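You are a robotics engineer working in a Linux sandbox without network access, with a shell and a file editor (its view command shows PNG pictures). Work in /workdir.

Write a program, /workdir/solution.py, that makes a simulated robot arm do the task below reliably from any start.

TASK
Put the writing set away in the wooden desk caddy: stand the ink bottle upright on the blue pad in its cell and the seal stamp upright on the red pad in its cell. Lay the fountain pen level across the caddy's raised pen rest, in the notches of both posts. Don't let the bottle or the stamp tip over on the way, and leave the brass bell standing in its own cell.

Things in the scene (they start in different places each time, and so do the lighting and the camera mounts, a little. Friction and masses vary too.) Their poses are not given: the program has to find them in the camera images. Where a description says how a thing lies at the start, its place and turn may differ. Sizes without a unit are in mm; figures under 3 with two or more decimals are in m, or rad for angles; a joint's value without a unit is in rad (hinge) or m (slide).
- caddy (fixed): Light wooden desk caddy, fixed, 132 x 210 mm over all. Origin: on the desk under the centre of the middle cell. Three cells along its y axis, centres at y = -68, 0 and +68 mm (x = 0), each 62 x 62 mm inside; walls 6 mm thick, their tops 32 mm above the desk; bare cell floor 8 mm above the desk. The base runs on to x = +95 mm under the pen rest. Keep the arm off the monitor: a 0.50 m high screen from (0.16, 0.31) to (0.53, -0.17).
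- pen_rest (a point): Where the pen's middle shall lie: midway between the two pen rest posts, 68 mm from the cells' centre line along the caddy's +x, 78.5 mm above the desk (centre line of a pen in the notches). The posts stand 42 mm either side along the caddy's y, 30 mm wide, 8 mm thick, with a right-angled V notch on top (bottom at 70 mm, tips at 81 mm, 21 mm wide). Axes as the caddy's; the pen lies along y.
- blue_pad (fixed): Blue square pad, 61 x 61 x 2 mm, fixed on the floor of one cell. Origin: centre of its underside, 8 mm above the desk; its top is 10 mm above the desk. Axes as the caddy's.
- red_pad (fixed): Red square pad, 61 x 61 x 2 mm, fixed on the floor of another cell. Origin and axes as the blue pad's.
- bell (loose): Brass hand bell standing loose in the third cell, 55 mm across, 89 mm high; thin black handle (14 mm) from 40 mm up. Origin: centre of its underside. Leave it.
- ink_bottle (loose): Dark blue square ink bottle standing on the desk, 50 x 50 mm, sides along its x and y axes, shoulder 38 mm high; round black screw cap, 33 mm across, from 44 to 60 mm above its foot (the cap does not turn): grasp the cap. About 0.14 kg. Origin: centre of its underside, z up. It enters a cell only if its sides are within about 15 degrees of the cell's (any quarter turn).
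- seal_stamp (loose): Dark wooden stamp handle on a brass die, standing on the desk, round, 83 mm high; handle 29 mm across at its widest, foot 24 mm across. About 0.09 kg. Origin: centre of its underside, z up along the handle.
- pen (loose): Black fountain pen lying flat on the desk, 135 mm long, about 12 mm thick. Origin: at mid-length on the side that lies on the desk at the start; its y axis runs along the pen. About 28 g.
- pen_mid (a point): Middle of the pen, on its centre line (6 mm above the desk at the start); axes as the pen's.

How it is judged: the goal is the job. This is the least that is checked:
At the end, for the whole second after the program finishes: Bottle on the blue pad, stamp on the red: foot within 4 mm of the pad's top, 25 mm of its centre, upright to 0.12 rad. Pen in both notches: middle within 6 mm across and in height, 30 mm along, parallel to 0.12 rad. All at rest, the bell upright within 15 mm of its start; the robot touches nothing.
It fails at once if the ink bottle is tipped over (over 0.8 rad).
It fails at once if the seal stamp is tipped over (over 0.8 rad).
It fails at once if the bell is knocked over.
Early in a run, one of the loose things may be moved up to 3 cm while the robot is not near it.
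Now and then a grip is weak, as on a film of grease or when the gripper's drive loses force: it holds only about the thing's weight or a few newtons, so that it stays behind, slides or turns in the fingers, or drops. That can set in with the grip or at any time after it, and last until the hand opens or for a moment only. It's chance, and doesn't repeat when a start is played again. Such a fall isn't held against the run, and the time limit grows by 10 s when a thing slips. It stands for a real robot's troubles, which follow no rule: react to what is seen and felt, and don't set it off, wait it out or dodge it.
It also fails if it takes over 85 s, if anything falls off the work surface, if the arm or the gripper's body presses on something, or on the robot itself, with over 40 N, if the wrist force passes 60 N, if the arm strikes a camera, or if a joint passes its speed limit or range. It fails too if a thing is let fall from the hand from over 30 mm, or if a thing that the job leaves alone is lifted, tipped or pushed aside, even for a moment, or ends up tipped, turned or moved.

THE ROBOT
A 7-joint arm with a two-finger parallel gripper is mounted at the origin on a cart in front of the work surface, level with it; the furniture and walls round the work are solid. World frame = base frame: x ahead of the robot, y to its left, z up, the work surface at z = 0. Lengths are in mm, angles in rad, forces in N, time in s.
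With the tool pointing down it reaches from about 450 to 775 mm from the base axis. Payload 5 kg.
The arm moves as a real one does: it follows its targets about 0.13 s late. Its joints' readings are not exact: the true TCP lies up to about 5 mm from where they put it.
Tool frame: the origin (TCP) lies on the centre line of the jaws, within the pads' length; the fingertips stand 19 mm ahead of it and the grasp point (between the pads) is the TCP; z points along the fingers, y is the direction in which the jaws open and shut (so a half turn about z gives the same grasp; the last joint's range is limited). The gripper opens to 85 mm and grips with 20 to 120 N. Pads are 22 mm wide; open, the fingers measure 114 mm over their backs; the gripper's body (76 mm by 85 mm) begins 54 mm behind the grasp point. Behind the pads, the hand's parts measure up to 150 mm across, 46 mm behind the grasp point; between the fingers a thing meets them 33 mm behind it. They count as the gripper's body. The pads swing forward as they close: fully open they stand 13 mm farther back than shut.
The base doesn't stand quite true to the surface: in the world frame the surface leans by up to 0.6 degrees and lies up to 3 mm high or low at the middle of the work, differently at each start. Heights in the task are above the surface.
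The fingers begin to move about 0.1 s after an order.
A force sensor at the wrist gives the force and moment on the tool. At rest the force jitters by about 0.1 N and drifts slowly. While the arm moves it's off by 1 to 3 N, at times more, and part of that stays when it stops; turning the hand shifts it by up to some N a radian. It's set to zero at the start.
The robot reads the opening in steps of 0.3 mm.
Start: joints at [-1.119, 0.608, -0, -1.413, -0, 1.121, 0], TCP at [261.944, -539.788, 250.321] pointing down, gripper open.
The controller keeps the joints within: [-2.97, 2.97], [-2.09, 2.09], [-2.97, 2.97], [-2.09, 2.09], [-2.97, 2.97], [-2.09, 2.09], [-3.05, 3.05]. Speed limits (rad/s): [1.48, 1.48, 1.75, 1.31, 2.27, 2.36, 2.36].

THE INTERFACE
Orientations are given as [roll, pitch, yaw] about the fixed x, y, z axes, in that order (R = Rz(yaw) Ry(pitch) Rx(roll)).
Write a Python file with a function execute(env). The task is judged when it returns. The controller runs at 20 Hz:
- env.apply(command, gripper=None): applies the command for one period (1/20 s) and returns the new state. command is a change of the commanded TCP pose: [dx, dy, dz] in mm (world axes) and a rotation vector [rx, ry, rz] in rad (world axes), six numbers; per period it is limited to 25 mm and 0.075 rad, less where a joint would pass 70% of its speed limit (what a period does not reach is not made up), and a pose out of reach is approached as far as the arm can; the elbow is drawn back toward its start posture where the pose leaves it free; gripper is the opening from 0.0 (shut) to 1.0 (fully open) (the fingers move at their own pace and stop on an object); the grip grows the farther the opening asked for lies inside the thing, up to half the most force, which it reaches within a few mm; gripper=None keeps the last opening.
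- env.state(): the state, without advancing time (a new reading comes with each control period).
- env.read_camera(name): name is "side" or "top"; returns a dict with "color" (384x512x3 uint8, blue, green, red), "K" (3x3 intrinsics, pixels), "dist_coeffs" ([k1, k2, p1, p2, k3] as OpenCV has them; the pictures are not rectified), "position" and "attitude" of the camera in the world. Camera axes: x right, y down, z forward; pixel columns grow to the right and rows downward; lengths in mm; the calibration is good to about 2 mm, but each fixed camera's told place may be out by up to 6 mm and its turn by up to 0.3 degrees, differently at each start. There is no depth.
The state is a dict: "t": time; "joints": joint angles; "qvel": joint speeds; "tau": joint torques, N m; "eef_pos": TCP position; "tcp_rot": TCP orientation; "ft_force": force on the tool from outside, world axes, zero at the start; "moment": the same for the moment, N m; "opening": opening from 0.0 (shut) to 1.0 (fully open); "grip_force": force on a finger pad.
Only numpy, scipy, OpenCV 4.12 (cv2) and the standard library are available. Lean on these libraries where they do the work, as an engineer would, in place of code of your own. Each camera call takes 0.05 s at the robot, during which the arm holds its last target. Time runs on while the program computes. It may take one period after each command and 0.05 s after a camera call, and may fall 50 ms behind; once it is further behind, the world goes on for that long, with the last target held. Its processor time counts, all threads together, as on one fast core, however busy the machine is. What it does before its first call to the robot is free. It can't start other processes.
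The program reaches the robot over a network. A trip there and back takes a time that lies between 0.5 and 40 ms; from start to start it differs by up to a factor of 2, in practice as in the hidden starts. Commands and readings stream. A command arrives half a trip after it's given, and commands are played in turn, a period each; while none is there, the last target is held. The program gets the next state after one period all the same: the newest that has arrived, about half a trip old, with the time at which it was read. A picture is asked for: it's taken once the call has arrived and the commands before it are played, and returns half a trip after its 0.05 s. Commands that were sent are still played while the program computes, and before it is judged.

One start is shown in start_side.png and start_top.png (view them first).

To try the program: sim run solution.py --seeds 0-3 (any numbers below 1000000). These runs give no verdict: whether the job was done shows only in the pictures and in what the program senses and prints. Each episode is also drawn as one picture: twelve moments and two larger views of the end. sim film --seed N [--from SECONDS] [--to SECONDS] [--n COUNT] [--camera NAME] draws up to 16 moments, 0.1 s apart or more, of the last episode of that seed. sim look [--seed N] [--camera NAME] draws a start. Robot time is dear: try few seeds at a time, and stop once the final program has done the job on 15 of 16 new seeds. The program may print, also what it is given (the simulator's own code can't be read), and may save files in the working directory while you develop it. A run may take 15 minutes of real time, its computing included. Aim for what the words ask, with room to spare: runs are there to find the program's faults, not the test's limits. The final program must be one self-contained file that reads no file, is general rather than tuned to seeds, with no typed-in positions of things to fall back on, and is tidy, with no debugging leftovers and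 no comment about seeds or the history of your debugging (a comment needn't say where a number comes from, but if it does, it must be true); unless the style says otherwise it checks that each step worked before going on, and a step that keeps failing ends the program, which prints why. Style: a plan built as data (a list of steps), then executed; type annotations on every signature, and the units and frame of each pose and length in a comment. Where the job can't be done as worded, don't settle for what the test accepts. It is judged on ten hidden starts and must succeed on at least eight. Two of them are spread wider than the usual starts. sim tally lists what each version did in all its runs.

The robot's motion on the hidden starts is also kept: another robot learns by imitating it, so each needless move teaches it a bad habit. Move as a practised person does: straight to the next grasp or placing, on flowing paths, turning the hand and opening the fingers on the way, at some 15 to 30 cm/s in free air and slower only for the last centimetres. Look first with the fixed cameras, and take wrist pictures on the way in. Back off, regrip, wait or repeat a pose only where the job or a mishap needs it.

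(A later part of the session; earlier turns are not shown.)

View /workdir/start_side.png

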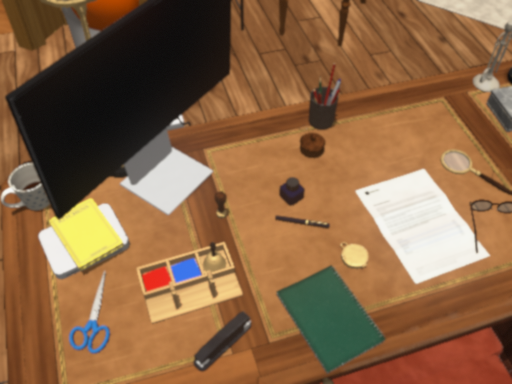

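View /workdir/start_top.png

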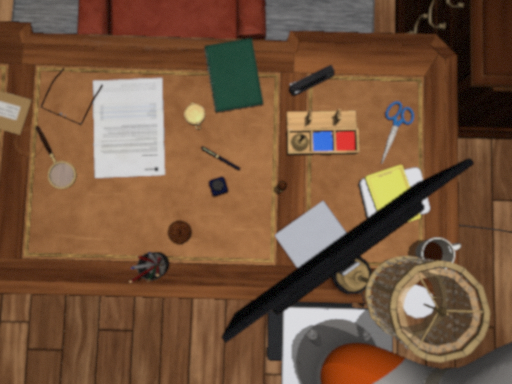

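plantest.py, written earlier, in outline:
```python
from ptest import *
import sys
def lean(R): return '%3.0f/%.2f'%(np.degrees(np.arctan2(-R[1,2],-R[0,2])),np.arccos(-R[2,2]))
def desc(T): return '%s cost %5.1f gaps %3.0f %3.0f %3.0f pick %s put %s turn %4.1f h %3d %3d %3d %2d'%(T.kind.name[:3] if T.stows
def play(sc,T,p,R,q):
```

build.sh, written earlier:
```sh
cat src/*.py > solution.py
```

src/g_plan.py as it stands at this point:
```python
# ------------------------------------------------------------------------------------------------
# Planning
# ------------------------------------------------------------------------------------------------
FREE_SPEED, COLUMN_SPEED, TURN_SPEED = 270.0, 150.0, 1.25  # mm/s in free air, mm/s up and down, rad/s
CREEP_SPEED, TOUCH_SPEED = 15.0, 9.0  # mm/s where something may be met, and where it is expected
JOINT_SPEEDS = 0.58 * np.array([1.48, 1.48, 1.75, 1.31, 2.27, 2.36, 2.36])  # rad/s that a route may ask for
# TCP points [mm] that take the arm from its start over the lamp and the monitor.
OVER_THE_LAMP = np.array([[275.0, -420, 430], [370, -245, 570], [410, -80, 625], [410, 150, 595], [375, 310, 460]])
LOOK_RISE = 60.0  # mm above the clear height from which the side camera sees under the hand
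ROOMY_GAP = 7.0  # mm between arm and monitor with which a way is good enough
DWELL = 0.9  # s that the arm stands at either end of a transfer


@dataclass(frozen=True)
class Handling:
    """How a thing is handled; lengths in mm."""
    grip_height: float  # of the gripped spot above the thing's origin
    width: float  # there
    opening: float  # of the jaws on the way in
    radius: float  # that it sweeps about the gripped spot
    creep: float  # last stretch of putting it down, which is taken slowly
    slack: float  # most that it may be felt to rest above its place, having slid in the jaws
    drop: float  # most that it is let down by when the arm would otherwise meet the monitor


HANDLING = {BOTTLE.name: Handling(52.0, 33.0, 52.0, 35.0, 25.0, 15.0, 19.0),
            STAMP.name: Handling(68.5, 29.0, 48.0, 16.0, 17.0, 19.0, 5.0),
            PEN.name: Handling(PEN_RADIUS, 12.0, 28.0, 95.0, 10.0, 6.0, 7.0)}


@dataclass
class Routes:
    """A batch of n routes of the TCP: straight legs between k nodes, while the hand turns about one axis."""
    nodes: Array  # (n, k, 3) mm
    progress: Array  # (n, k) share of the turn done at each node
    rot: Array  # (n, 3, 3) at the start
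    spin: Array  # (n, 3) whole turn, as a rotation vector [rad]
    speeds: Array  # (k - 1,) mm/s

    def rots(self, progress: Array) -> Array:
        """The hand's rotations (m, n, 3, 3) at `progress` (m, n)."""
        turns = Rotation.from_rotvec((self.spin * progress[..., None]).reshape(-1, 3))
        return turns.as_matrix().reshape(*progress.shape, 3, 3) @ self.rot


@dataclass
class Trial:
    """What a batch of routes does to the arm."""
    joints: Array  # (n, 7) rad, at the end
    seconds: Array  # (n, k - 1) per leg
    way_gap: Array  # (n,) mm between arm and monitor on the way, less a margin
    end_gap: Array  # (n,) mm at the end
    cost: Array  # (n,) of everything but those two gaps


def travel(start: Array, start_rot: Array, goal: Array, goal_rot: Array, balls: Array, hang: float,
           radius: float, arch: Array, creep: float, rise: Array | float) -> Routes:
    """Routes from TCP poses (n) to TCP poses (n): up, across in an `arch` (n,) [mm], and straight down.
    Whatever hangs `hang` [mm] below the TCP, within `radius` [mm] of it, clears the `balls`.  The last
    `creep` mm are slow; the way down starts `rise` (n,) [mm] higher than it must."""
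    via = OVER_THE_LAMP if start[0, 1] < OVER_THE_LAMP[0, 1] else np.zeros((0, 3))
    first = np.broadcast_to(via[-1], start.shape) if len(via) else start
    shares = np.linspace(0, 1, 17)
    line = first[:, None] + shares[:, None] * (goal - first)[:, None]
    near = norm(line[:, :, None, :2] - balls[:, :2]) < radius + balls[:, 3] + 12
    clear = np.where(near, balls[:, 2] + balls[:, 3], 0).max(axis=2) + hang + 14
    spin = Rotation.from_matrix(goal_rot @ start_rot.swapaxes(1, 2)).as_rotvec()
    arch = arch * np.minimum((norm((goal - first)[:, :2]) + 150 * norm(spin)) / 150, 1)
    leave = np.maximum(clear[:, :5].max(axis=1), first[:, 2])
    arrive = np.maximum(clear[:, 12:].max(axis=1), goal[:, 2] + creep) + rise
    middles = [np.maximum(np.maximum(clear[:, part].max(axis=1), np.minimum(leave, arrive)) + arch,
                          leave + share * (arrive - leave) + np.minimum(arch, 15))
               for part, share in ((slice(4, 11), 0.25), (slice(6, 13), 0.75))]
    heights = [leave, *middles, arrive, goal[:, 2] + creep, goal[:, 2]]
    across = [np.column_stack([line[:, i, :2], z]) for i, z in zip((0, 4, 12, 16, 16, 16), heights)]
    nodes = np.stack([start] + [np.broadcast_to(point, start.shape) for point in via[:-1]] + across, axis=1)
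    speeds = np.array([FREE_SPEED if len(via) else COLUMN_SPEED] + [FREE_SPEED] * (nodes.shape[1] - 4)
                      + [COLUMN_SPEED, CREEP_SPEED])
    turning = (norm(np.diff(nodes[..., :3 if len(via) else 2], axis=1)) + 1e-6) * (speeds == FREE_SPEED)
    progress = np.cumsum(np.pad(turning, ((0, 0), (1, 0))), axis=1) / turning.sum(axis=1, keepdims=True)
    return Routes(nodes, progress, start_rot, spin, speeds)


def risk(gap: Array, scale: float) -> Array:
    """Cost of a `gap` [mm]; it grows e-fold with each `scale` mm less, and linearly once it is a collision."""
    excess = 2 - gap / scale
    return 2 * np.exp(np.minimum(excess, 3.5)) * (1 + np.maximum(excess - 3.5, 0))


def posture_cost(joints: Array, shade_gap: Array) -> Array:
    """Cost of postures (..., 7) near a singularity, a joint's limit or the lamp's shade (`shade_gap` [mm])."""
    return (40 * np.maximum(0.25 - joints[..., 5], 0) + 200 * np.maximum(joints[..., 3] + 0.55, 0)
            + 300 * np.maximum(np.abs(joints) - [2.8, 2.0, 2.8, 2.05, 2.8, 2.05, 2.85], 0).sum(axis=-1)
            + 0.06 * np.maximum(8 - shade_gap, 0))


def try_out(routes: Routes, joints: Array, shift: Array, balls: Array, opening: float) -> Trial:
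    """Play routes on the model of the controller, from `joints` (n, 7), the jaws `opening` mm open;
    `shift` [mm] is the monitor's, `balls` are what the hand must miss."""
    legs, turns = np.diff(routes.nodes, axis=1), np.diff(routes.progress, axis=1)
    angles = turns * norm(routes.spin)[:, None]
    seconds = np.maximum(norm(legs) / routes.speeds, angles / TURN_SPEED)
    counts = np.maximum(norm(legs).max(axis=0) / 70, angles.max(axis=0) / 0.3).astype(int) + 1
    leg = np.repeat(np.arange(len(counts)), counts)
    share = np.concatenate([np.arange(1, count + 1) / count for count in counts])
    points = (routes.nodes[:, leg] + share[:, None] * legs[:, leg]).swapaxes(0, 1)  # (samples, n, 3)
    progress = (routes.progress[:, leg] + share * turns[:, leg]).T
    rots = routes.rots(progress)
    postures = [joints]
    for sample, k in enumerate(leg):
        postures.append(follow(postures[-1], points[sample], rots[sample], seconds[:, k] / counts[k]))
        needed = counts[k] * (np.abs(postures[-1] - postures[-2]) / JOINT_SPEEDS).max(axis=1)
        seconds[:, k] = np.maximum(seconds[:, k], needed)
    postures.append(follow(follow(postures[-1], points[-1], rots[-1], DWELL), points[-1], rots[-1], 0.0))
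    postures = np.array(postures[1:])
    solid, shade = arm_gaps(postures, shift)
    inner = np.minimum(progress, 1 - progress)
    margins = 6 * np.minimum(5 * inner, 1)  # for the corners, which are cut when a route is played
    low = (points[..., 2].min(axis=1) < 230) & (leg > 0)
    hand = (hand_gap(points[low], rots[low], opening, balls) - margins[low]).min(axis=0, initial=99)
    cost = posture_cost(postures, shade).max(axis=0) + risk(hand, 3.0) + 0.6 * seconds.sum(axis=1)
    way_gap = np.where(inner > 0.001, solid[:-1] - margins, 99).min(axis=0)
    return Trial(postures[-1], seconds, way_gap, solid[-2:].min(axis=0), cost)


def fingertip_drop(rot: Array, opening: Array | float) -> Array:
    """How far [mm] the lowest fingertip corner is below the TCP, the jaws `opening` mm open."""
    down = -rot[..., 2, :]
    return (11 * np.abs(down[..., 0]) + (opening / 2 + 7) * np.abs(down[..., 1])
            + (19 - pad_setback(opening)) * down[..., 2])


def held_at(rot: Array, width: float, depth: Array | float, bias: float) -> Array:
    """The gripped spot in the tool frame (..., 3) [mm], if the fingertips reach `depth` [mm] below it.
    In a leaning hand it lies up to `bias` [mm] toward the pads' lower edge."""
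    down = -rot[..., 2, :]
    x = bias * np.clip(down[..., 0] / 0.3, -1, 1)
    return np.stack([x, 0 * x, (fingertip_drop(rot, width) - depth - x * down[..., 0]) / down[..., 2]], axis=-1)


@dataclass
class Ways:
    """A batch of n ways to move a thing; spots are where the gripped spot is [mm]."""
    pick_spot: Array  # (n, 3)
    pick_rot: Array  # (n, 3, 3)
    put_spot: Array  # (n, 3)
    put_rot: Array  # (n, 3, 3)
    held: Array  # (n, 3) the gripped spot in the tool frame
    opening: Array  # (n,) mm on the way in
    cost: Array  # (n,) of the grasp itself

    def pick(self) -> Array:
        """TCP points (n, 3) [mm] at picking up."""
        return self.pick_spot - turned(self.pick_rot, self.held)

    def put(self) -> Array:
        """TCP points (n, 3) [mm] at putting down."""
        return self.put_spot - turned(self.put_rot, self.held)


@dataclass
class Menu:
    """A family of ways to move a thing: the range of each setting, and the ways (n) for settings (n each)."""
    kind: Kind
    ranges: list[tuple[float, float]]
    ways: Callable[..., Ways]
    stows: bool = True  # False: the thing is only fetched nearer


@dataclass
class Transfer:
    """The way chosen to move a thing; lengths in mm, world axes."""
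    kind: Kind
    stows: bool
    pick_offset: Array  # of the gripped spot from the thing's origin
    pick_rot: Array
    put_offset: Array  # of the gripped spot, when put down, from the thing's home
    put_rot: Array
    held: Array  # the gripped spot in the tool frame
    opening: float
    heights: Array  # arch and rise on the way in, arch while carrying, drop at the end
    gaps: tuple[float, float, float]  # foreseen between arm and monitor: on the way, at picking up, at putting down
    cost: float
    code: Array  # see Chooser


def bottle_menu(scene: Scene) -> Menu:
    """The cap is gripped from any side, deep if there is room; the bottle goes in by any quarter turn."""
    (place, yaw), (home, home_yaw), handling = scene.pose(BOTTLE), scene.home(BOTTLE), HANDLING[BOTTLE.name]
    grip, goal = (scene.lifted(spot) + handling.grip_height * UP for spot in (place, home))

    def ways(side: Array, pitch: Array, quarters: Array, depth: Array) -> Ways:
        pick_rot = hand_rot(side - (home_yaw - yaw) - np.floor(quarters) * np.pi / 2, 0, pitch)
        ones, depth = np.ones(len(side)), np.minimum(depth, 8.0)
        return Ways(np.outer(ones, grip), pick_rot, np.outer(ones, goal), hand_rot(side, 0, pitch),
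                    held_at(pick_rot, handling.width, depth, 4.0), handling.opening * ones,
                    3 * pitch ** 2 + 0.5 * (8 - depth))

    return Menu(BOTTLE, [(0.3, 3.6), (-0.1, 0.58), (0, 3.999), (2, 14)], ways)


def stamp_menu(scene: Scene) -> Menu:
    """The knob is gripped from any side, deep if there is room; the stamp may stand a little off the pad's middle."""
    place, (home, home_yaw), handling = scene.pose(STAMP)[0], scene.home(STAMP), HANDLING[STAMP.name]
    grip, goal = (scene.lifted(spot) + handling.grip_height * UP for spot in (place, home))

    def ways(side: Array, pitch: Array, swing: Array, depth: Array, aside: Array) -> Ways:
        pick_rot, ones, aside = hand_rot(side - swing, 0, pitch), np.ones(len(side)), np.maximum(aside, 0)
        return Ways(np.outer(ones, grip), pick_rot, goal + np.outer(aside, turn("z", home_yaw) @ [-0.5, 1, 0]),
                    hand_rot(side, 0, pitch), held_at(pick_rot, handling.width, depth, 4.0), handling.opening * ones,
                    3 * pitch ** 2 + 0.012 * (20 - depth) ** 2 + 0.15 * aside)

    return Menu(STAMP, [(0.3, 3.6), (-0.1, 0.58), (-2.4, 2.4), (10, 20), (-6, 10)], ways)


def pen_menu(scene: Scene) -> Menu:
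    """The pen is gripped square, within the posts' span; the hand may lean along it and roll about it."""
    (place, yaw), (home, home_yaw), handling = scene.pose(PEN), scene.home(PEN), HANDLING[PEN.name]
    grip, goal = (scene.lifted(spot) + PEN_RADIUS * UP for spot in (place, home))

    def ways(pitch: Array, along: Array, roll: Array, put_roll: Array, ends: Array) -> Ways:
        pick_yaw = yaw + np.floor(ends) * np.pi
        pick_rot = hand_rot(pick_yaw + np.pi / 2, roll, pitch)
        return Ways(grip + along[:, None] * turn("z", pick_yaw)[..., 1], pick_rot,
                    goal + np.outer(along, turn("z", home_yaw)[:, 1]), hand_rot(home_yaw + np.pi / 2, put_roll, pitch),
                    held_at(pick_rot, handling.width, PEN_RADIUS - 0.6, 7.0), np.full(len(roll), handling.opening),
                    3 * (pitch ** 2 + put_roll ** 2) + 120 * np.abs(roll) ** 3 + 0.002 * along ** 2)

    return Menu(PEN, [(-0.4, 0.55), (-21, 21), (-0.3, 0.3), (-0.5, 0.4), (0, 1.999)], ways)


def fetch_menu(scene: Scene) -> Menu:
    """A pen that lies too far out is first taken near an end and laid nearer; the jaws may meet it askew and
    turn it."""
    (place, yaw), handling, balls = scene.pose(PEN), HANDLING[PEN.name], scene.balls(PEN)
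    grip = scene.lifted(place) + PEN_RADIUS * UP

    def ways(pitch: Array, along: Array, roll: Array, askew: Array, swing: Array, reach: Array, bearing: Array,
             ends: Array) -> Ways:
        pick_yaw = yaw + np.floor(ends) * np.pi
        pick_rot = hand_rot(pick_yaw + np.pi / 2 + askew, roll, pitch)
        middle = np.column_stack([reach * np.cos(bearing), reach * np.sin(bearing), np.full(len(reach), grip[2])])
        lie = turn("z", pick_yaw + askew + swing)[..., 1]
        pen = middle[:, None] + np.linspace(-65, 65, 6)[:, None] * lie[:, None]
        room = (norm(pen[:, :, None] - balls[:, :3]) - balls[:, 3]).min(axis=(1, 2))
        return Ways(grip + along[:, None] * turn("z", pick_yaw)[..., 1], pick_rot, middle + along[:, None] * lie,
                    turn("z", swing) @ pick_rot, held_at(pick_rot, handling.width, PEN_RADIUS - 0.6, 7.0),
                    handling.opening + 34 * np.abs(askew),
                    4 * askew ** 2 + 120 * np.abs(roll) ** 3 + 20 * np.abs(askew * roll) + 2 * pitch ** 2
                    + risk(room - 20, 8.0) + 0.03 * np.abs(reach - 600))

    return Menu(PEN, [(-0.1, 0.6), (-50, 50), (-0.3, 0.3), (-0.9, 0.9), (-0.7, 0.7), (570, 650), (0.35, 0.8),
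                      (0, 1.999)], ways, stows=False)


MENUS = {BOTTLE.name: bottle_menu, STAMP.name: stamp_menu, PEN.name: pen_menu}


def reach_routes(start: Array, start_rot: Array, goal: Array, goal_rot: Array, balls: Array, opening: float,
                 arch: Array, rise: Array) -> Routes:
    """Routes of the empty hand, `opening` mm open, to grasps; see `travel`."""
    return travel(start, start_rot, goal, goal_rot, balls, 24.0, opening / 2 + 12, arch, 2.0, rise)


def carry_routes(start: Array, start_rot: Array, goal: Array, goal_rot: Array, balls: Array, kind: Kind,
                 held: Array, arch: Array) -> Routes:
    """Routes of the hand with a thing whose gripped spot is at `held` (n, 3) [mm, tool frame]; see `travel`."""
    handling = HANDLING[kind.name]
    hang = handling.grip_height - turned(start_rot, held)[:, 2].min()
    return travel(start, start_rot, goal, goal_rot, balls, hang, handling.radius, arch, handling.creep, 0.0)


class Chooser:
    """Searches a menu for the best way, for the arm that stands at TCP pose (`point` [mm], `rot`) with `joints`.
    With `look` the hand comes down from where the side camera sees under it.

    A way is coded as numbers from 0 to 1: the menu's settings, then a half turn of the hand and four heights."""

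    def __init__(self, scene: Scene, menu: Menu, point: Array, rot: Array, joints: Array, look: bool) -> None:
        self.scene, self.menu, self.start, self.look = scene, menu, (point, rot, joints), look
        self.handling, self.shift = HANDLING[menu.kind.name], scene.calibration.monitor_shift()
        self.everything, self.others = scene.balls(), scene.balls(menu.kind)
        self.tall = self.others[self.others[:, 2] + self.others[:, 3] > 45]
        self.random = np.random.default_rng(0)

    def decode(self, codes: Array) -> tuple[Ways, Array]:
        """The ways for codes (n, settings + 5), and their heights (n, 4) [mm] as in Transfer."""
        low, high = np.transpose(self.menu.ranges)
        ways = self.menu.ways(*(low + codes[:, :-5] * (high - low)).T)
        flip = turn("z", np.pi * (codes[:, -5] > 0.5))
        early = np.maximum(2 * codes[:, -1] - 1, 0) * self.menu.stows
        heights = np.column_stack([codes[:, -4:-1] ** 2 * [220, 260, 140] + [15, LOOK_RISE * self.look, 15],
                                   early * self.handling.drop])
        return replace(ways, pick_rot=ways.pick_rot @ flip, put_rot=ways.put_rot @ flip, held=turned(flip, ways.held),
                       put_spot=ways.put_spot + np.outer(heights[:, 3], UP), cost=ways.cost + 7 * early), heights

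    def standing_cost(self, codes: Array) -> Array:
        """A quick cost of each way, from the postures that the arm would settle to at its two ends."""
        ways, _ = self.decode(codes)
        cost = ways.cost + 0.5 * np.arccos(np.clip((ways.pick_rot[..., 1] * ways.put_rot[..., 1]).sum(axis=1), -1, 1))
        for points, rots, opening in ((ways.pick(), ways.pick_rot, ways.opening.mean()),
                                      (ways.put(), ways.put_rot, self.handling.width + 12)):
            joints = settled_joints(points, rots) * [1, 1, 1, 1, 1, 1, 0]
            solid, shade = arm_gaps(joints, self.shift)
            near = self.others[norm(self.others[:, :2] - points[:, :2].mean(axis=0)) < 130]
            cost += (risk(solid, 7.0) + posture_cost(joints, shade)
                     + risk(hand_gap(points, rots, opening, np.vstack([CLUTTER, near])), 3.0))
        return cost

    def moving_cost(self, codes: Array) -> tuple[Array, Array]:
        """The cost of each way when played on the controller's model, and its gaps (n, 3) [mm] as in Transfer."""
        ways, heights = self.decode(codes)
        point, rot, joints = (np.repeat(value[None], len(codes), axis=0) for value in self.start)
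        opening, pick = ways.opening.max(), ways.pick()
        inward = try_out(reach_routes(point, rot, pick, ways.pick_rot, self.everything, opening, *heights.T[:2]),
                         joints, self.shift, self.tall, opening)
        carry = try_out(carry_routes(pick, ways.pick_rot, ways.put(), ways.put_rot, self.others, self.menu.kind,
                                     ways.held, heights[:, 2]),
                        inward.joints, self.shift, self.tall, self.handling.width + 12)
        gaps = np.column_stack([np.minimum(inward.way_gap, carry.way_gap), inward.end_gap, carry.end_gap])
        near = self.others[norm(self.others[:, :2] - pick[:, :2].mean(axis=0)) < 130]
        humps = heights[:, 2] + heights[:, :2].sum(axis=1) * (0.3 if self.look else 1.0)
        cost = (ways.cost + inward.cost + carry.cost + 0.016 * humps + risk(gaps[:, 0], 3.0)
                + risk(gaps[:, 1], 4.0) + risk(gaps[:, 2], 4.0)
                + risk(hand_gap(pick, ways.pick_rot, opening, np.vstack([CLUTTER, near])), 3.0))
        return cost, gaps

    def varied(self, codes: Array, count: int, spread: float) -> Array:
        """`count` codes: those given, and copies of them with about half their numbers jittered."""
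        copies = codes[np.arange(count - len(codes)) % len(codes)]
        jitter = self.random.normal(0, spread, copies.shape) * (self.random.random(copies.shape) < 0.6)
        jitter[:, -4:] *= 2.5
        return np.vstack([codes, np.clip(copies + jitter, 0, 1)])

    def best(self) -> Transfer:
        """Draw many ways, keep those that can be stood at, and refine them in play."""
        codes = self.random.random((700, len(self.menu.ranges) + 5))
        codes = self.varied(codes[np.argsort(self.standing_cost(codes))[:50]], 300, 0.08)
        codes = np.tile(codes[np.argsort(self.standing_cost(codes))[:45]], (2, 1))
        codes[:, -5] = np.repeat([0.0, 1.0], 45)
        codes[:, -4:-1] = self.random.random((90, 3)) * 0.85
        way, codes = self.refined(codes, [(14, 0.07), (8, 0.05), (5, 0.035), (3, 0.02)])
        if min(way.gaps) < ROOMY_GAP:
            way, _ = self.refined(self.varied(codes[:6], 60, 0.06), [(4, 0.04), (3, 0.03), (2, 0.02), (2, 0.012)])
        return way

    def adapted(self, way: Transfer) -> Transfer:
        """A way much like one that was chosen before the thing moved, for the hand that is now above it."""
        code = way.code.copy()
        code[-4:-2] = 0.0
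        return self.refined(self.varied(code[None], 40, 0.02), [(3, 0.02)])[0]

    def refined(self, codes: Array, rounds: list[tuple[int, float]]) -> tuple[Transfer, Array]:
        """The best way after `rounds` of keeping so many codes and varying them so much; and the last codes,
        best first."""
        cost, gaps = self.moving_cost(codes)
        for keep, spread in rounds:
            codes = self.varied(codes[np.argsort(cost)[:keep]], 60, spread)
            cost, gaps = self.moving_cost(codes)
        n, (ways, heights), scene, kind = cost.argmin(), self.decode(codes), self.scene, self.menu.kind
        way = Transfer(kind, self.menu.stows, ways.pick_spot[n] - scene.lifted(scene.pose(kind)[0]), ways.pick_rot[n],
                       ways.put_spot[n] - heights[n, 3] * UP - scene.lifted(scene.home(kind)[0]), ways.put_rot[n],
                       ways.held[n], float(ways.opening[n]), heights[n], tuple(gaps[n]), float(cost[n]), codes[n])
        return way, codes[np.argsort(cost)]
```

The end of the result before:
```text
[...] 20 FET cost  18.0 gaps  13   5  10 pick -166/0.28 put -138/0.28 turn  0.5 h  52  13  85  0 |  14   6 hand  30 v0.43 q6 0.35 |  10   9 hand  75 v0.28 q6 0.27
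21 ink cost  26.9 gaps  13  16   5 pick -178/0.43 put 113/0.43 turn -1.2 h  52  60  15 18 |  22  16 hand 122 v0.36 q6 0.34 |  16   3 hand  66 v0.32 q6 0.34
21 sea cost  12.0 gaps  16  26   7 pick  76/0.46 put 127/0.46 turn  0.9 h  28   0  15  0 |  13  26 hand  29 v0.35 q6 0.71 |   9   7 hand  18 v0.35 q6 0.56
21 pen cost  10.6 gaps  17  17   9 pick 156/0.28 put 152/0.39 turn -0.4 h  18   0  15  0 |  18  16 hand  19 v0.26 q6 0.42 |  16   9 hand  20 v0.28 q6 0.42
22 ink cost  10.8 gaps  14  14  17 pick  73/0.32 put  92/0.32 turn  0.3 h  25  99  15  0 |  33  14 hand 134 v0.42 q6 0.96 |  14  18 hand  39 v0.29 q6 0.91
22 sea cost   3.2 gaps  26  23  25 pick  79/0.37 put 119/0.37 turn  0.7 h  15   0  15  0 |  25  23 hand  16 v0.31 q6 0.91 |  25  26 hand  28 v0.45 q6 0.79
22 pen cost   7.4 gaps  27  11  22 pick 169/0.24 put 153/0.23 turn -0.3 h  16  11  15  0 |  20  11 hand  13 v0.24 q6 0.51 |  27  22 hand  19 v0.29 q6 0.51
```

```bash
cd /workdir && python3 - <<'EOF'
def sub(f,a,b):
    s=open(f).read(); assert s.count(a)==1,(f,a,s.count(a)); open(f,'w').write(s.replace(a,b))
g='src/g_plan.py'
sub(g,"norm(legs).max(axis=0) / 70, angles.max(axis=0) / 0.3)","norm(legs).max(axis=0) / 65, angles.max(axis=0) / 0.28)")
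sub(g,"    return Trial(postures[-1], seconds, way_gap, solid[-2:].min(axis=0), cost)","    end_gap = np.minimum(np.where(progress > 0.999, solid[:-1], 99).min(axis=0), solid[-1])\n    return Trial(postures[-1], seconds, way_gap, end_gap, cost)")
sub(g,"    end_gap: Array  # (n,) mm at the end","    end_gap: Array  # (n,) mm on the way down and at the end")
EOF
sh build.sh; cat > x9c.py <<'EOF'
from plantest import *
d=starts()[9]
sc=Scene([View.of(c,d[c]) for c in ('top','side')]); sh=sc.calibration.monitor_shift(); print(sh)
q=U.Q0.copy();p=np.array([261.9,-539.8,250.3]);R=hand_rot(-1.119,0,0)
C=Chooser(sc,bottle_menu(sc),p,R,q,True); T=C.best(); print(desc(T),T.code,T.held)
c=np.tile(T.code,(5,1)); c[:,3]=np.linspace(0,.5,5); print(C.moving_cost(c), C.decode(c)[0].held)
EOF
OMP_NUM_THREADS=1 python3 x9c.py; OMP_NUM_THREADS=1 python3 fid.py | cut -c1-32,76-200 | awk '{a=$7;b=$8;print}' | grep -E "ink|FET"
```

```text
[ 1.54  0.25 -0.69]
ink cost  89.9 gaps  10  -2  -4 pick 132/0.38 put 101/0.38 turn -0.6 h  29  68  33 19 [0.44 0.71 0.   0.73 0.98 0.25 0.18 0.36 1.  ] [-4.    0.   12.34]
(array([79.91, 81.86, 83.78, 85.67, 90.41]), array([[11.28, -1.74, -2.99],
       [11.13, -1.92, -3.19],
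       [10.97, -2.08, -3.39],
       [10.82, -2.21, -3.59],
       [10.66, -2.32, -4.08]])) [[-4.    0.   18.81]
 [-4.    0.   17.19]
 [-4.    0.   15.57]
 [-4.    0.   13.96]
 [-4.    0.   12.34]]
 0 ink cost  18.1 gaps  19  20  22  66  28  3 |  33  21 hand 149 v0.43 q6 1.07 |  17   6 hand  58 v0.42 q6 0.66
 1 ink cost  12.1 gaps  22  22  31  60  15  0 |  30  22 hand 120 v0.42 q6 0.91 |  22  11 hand  58 v0.29 q6 0.91
 2 ink cost  10.1 gaps  26  32  31  72  16  0 |  54  32 hand 100 v0.35 q6 0.57 |  24  11 hand  38 v0.23 q6 0.57
 3 ink cost  36.5 gaps  12  18  35  60  18  0 |  34  19 hand 122 v0.38 q6 1.08 |   6   6 hand  33 v0.48 q6 0.59
 4 ink cost  20.9 gaps  23  11  15  74  27  5 |  26  12 hand 101 v0.37 q6 0.51 |  19   2 hand  65 v0.28 q6 0.51
 4 FET cost   8.0 gaps  18  10   15   0  22  0 |  15  10 hand  20 v0.44 q6 0.45 |  17  18 hand  48 v0.52 q6 0.45
 5 ink cost  15.1 gaps  19  17   15  97  16  0 |  39  18 hand 126 v0.36 q6 0.41 |  22   4 hand  51 v0.39 q6 0.41
 6 ink cost  14.9 gaps  19  29   18  60  66  0 |  42  29 hand  68 v0.36 q6 0.40 |   7   2 hand  38 v0.28 q6 0.40
 7 ink cost  16.4 gaps  18   8  17  63  42  0 |  22   9 hand 165 v0.47 q6 0.93 |  12  13 hand  41 v0.53 q6 0.59
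 7 FET cost   4.7 gaps  17  12    15   4  16  0 |  19  12 hand  15 v0.37 q6 0.40 |  16  20 hand  60 v0.50 q6 0.38
 8 ink cost   8.3 gaps  26  23  16  98  20  0 |  38  23 hand 106 v0.43 q6 1.02 |  23  17 hand  38 v0.27 q6 0.83
 9 ink cost  89.9 gaps  10  -2  29  68  33 19 |  12  -1 hand 126 v0.40 q6 0.57 |  -2  -4 hand  39 v0.37 q6 0.57
10 ink cost  13.6 gaps  20  26  62  86  24  0 |  51  26 hand  94 v0.38 q6 1.08 |  13  11 hand  40 v0.44 q6 0.85
11 ink cost  14.5 gaps  21  11  31  62  17  0 |  24  11 hand 101 v0.41 q6 0.94 |  15  15 hand  31 v0.53 q6 0.66
12 ink cost  13.5 gaps  35  20  45  66  17  0 |  33  21 hand  76 v0.39 q6 1.00 |  30  17 hand  61 v0.49 q6 0.83
13 ink cost  12.1 gaps  18  27  56  60  17  0 |  36  27 hand 103 v0.37 q6 0.39 |  13  11 hand  34 v0.29 q6 0.39
14 ink cost  11.6 gaps  28  15  28  73  15  0 |  28  15 hand 133 v0.40 q6 0.80 |  19   9 hand  34 v0.28 q6 0.80
14 FET cost  46.5 gaps   9  -2   16   1  18  0 |   0  -2 hand  24 v0.43 q6 0.24 |   4   8 hand  38 v0.58 q6 0.24
15 ink cost  10.7 gaps  20  20  21  75  22  0 |  34  20 hand 122 v0.38 q6 0.74 |  20  14 hand  68 v0.26 q6 0.74
15 FET cost  31.3 gaps  10   1    39   6  71  0 |   8   1 hand  34 v0.52 q6 0.23 |   8  13 hand  48 v0.55 q6 0.23
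16 ink cost  13.5 gaps  27  20  16  70  26  0 |  28  20 hand  87 v0.42 q6 0.83 |  25  10 hand  62 v0.29 q6 0.69
17 ink cost  13.3 gaps  16  24   15  60  15  0 |  46  24 hand 142 v0.37 q6 0.41 |  10   4 hand  34 v0.25 q6 0.41
18 ink cost  11.3 gaps  26  16  34  60  15  0 |  31  17 hand 132 v0.38 q6 1.01 |  22  25 hand  42 v0.48 q6 0.64
19 ink cost  12.2 gaps  21  25   22  69  15  0 |  37  26 hand 116 v0.35 q6 0.45 |  26  10 hand  67 v0.22 q6 0.44
20 ink cost  10.9 gaps  22  15  24 106  24  0 |  63  15 hand 155 v0.42 q6 1.12 |  16  15 hand  35 v0.44 q6 0.68
20 FET cost  17.7 gaps  10   5    35  34  42  0 |  14   5 hand  31 v0.42 q6 0.37 |  11  10 hand  76 v0.20 q6 0.28
21 ink cost  27.0 gaps  15  16   29  61  25 19 |  23  17 hand 123 v0.36 q6 0.35 |  17   3 hand  63 v0.30 q6 0.34
22 ink cost  10.8 gaps  14  14  25  99  15  0 |  33  14 hand 134 v0.42 q6 0.96 |  14  18 hand  39 v0.29 q6 0.91
```

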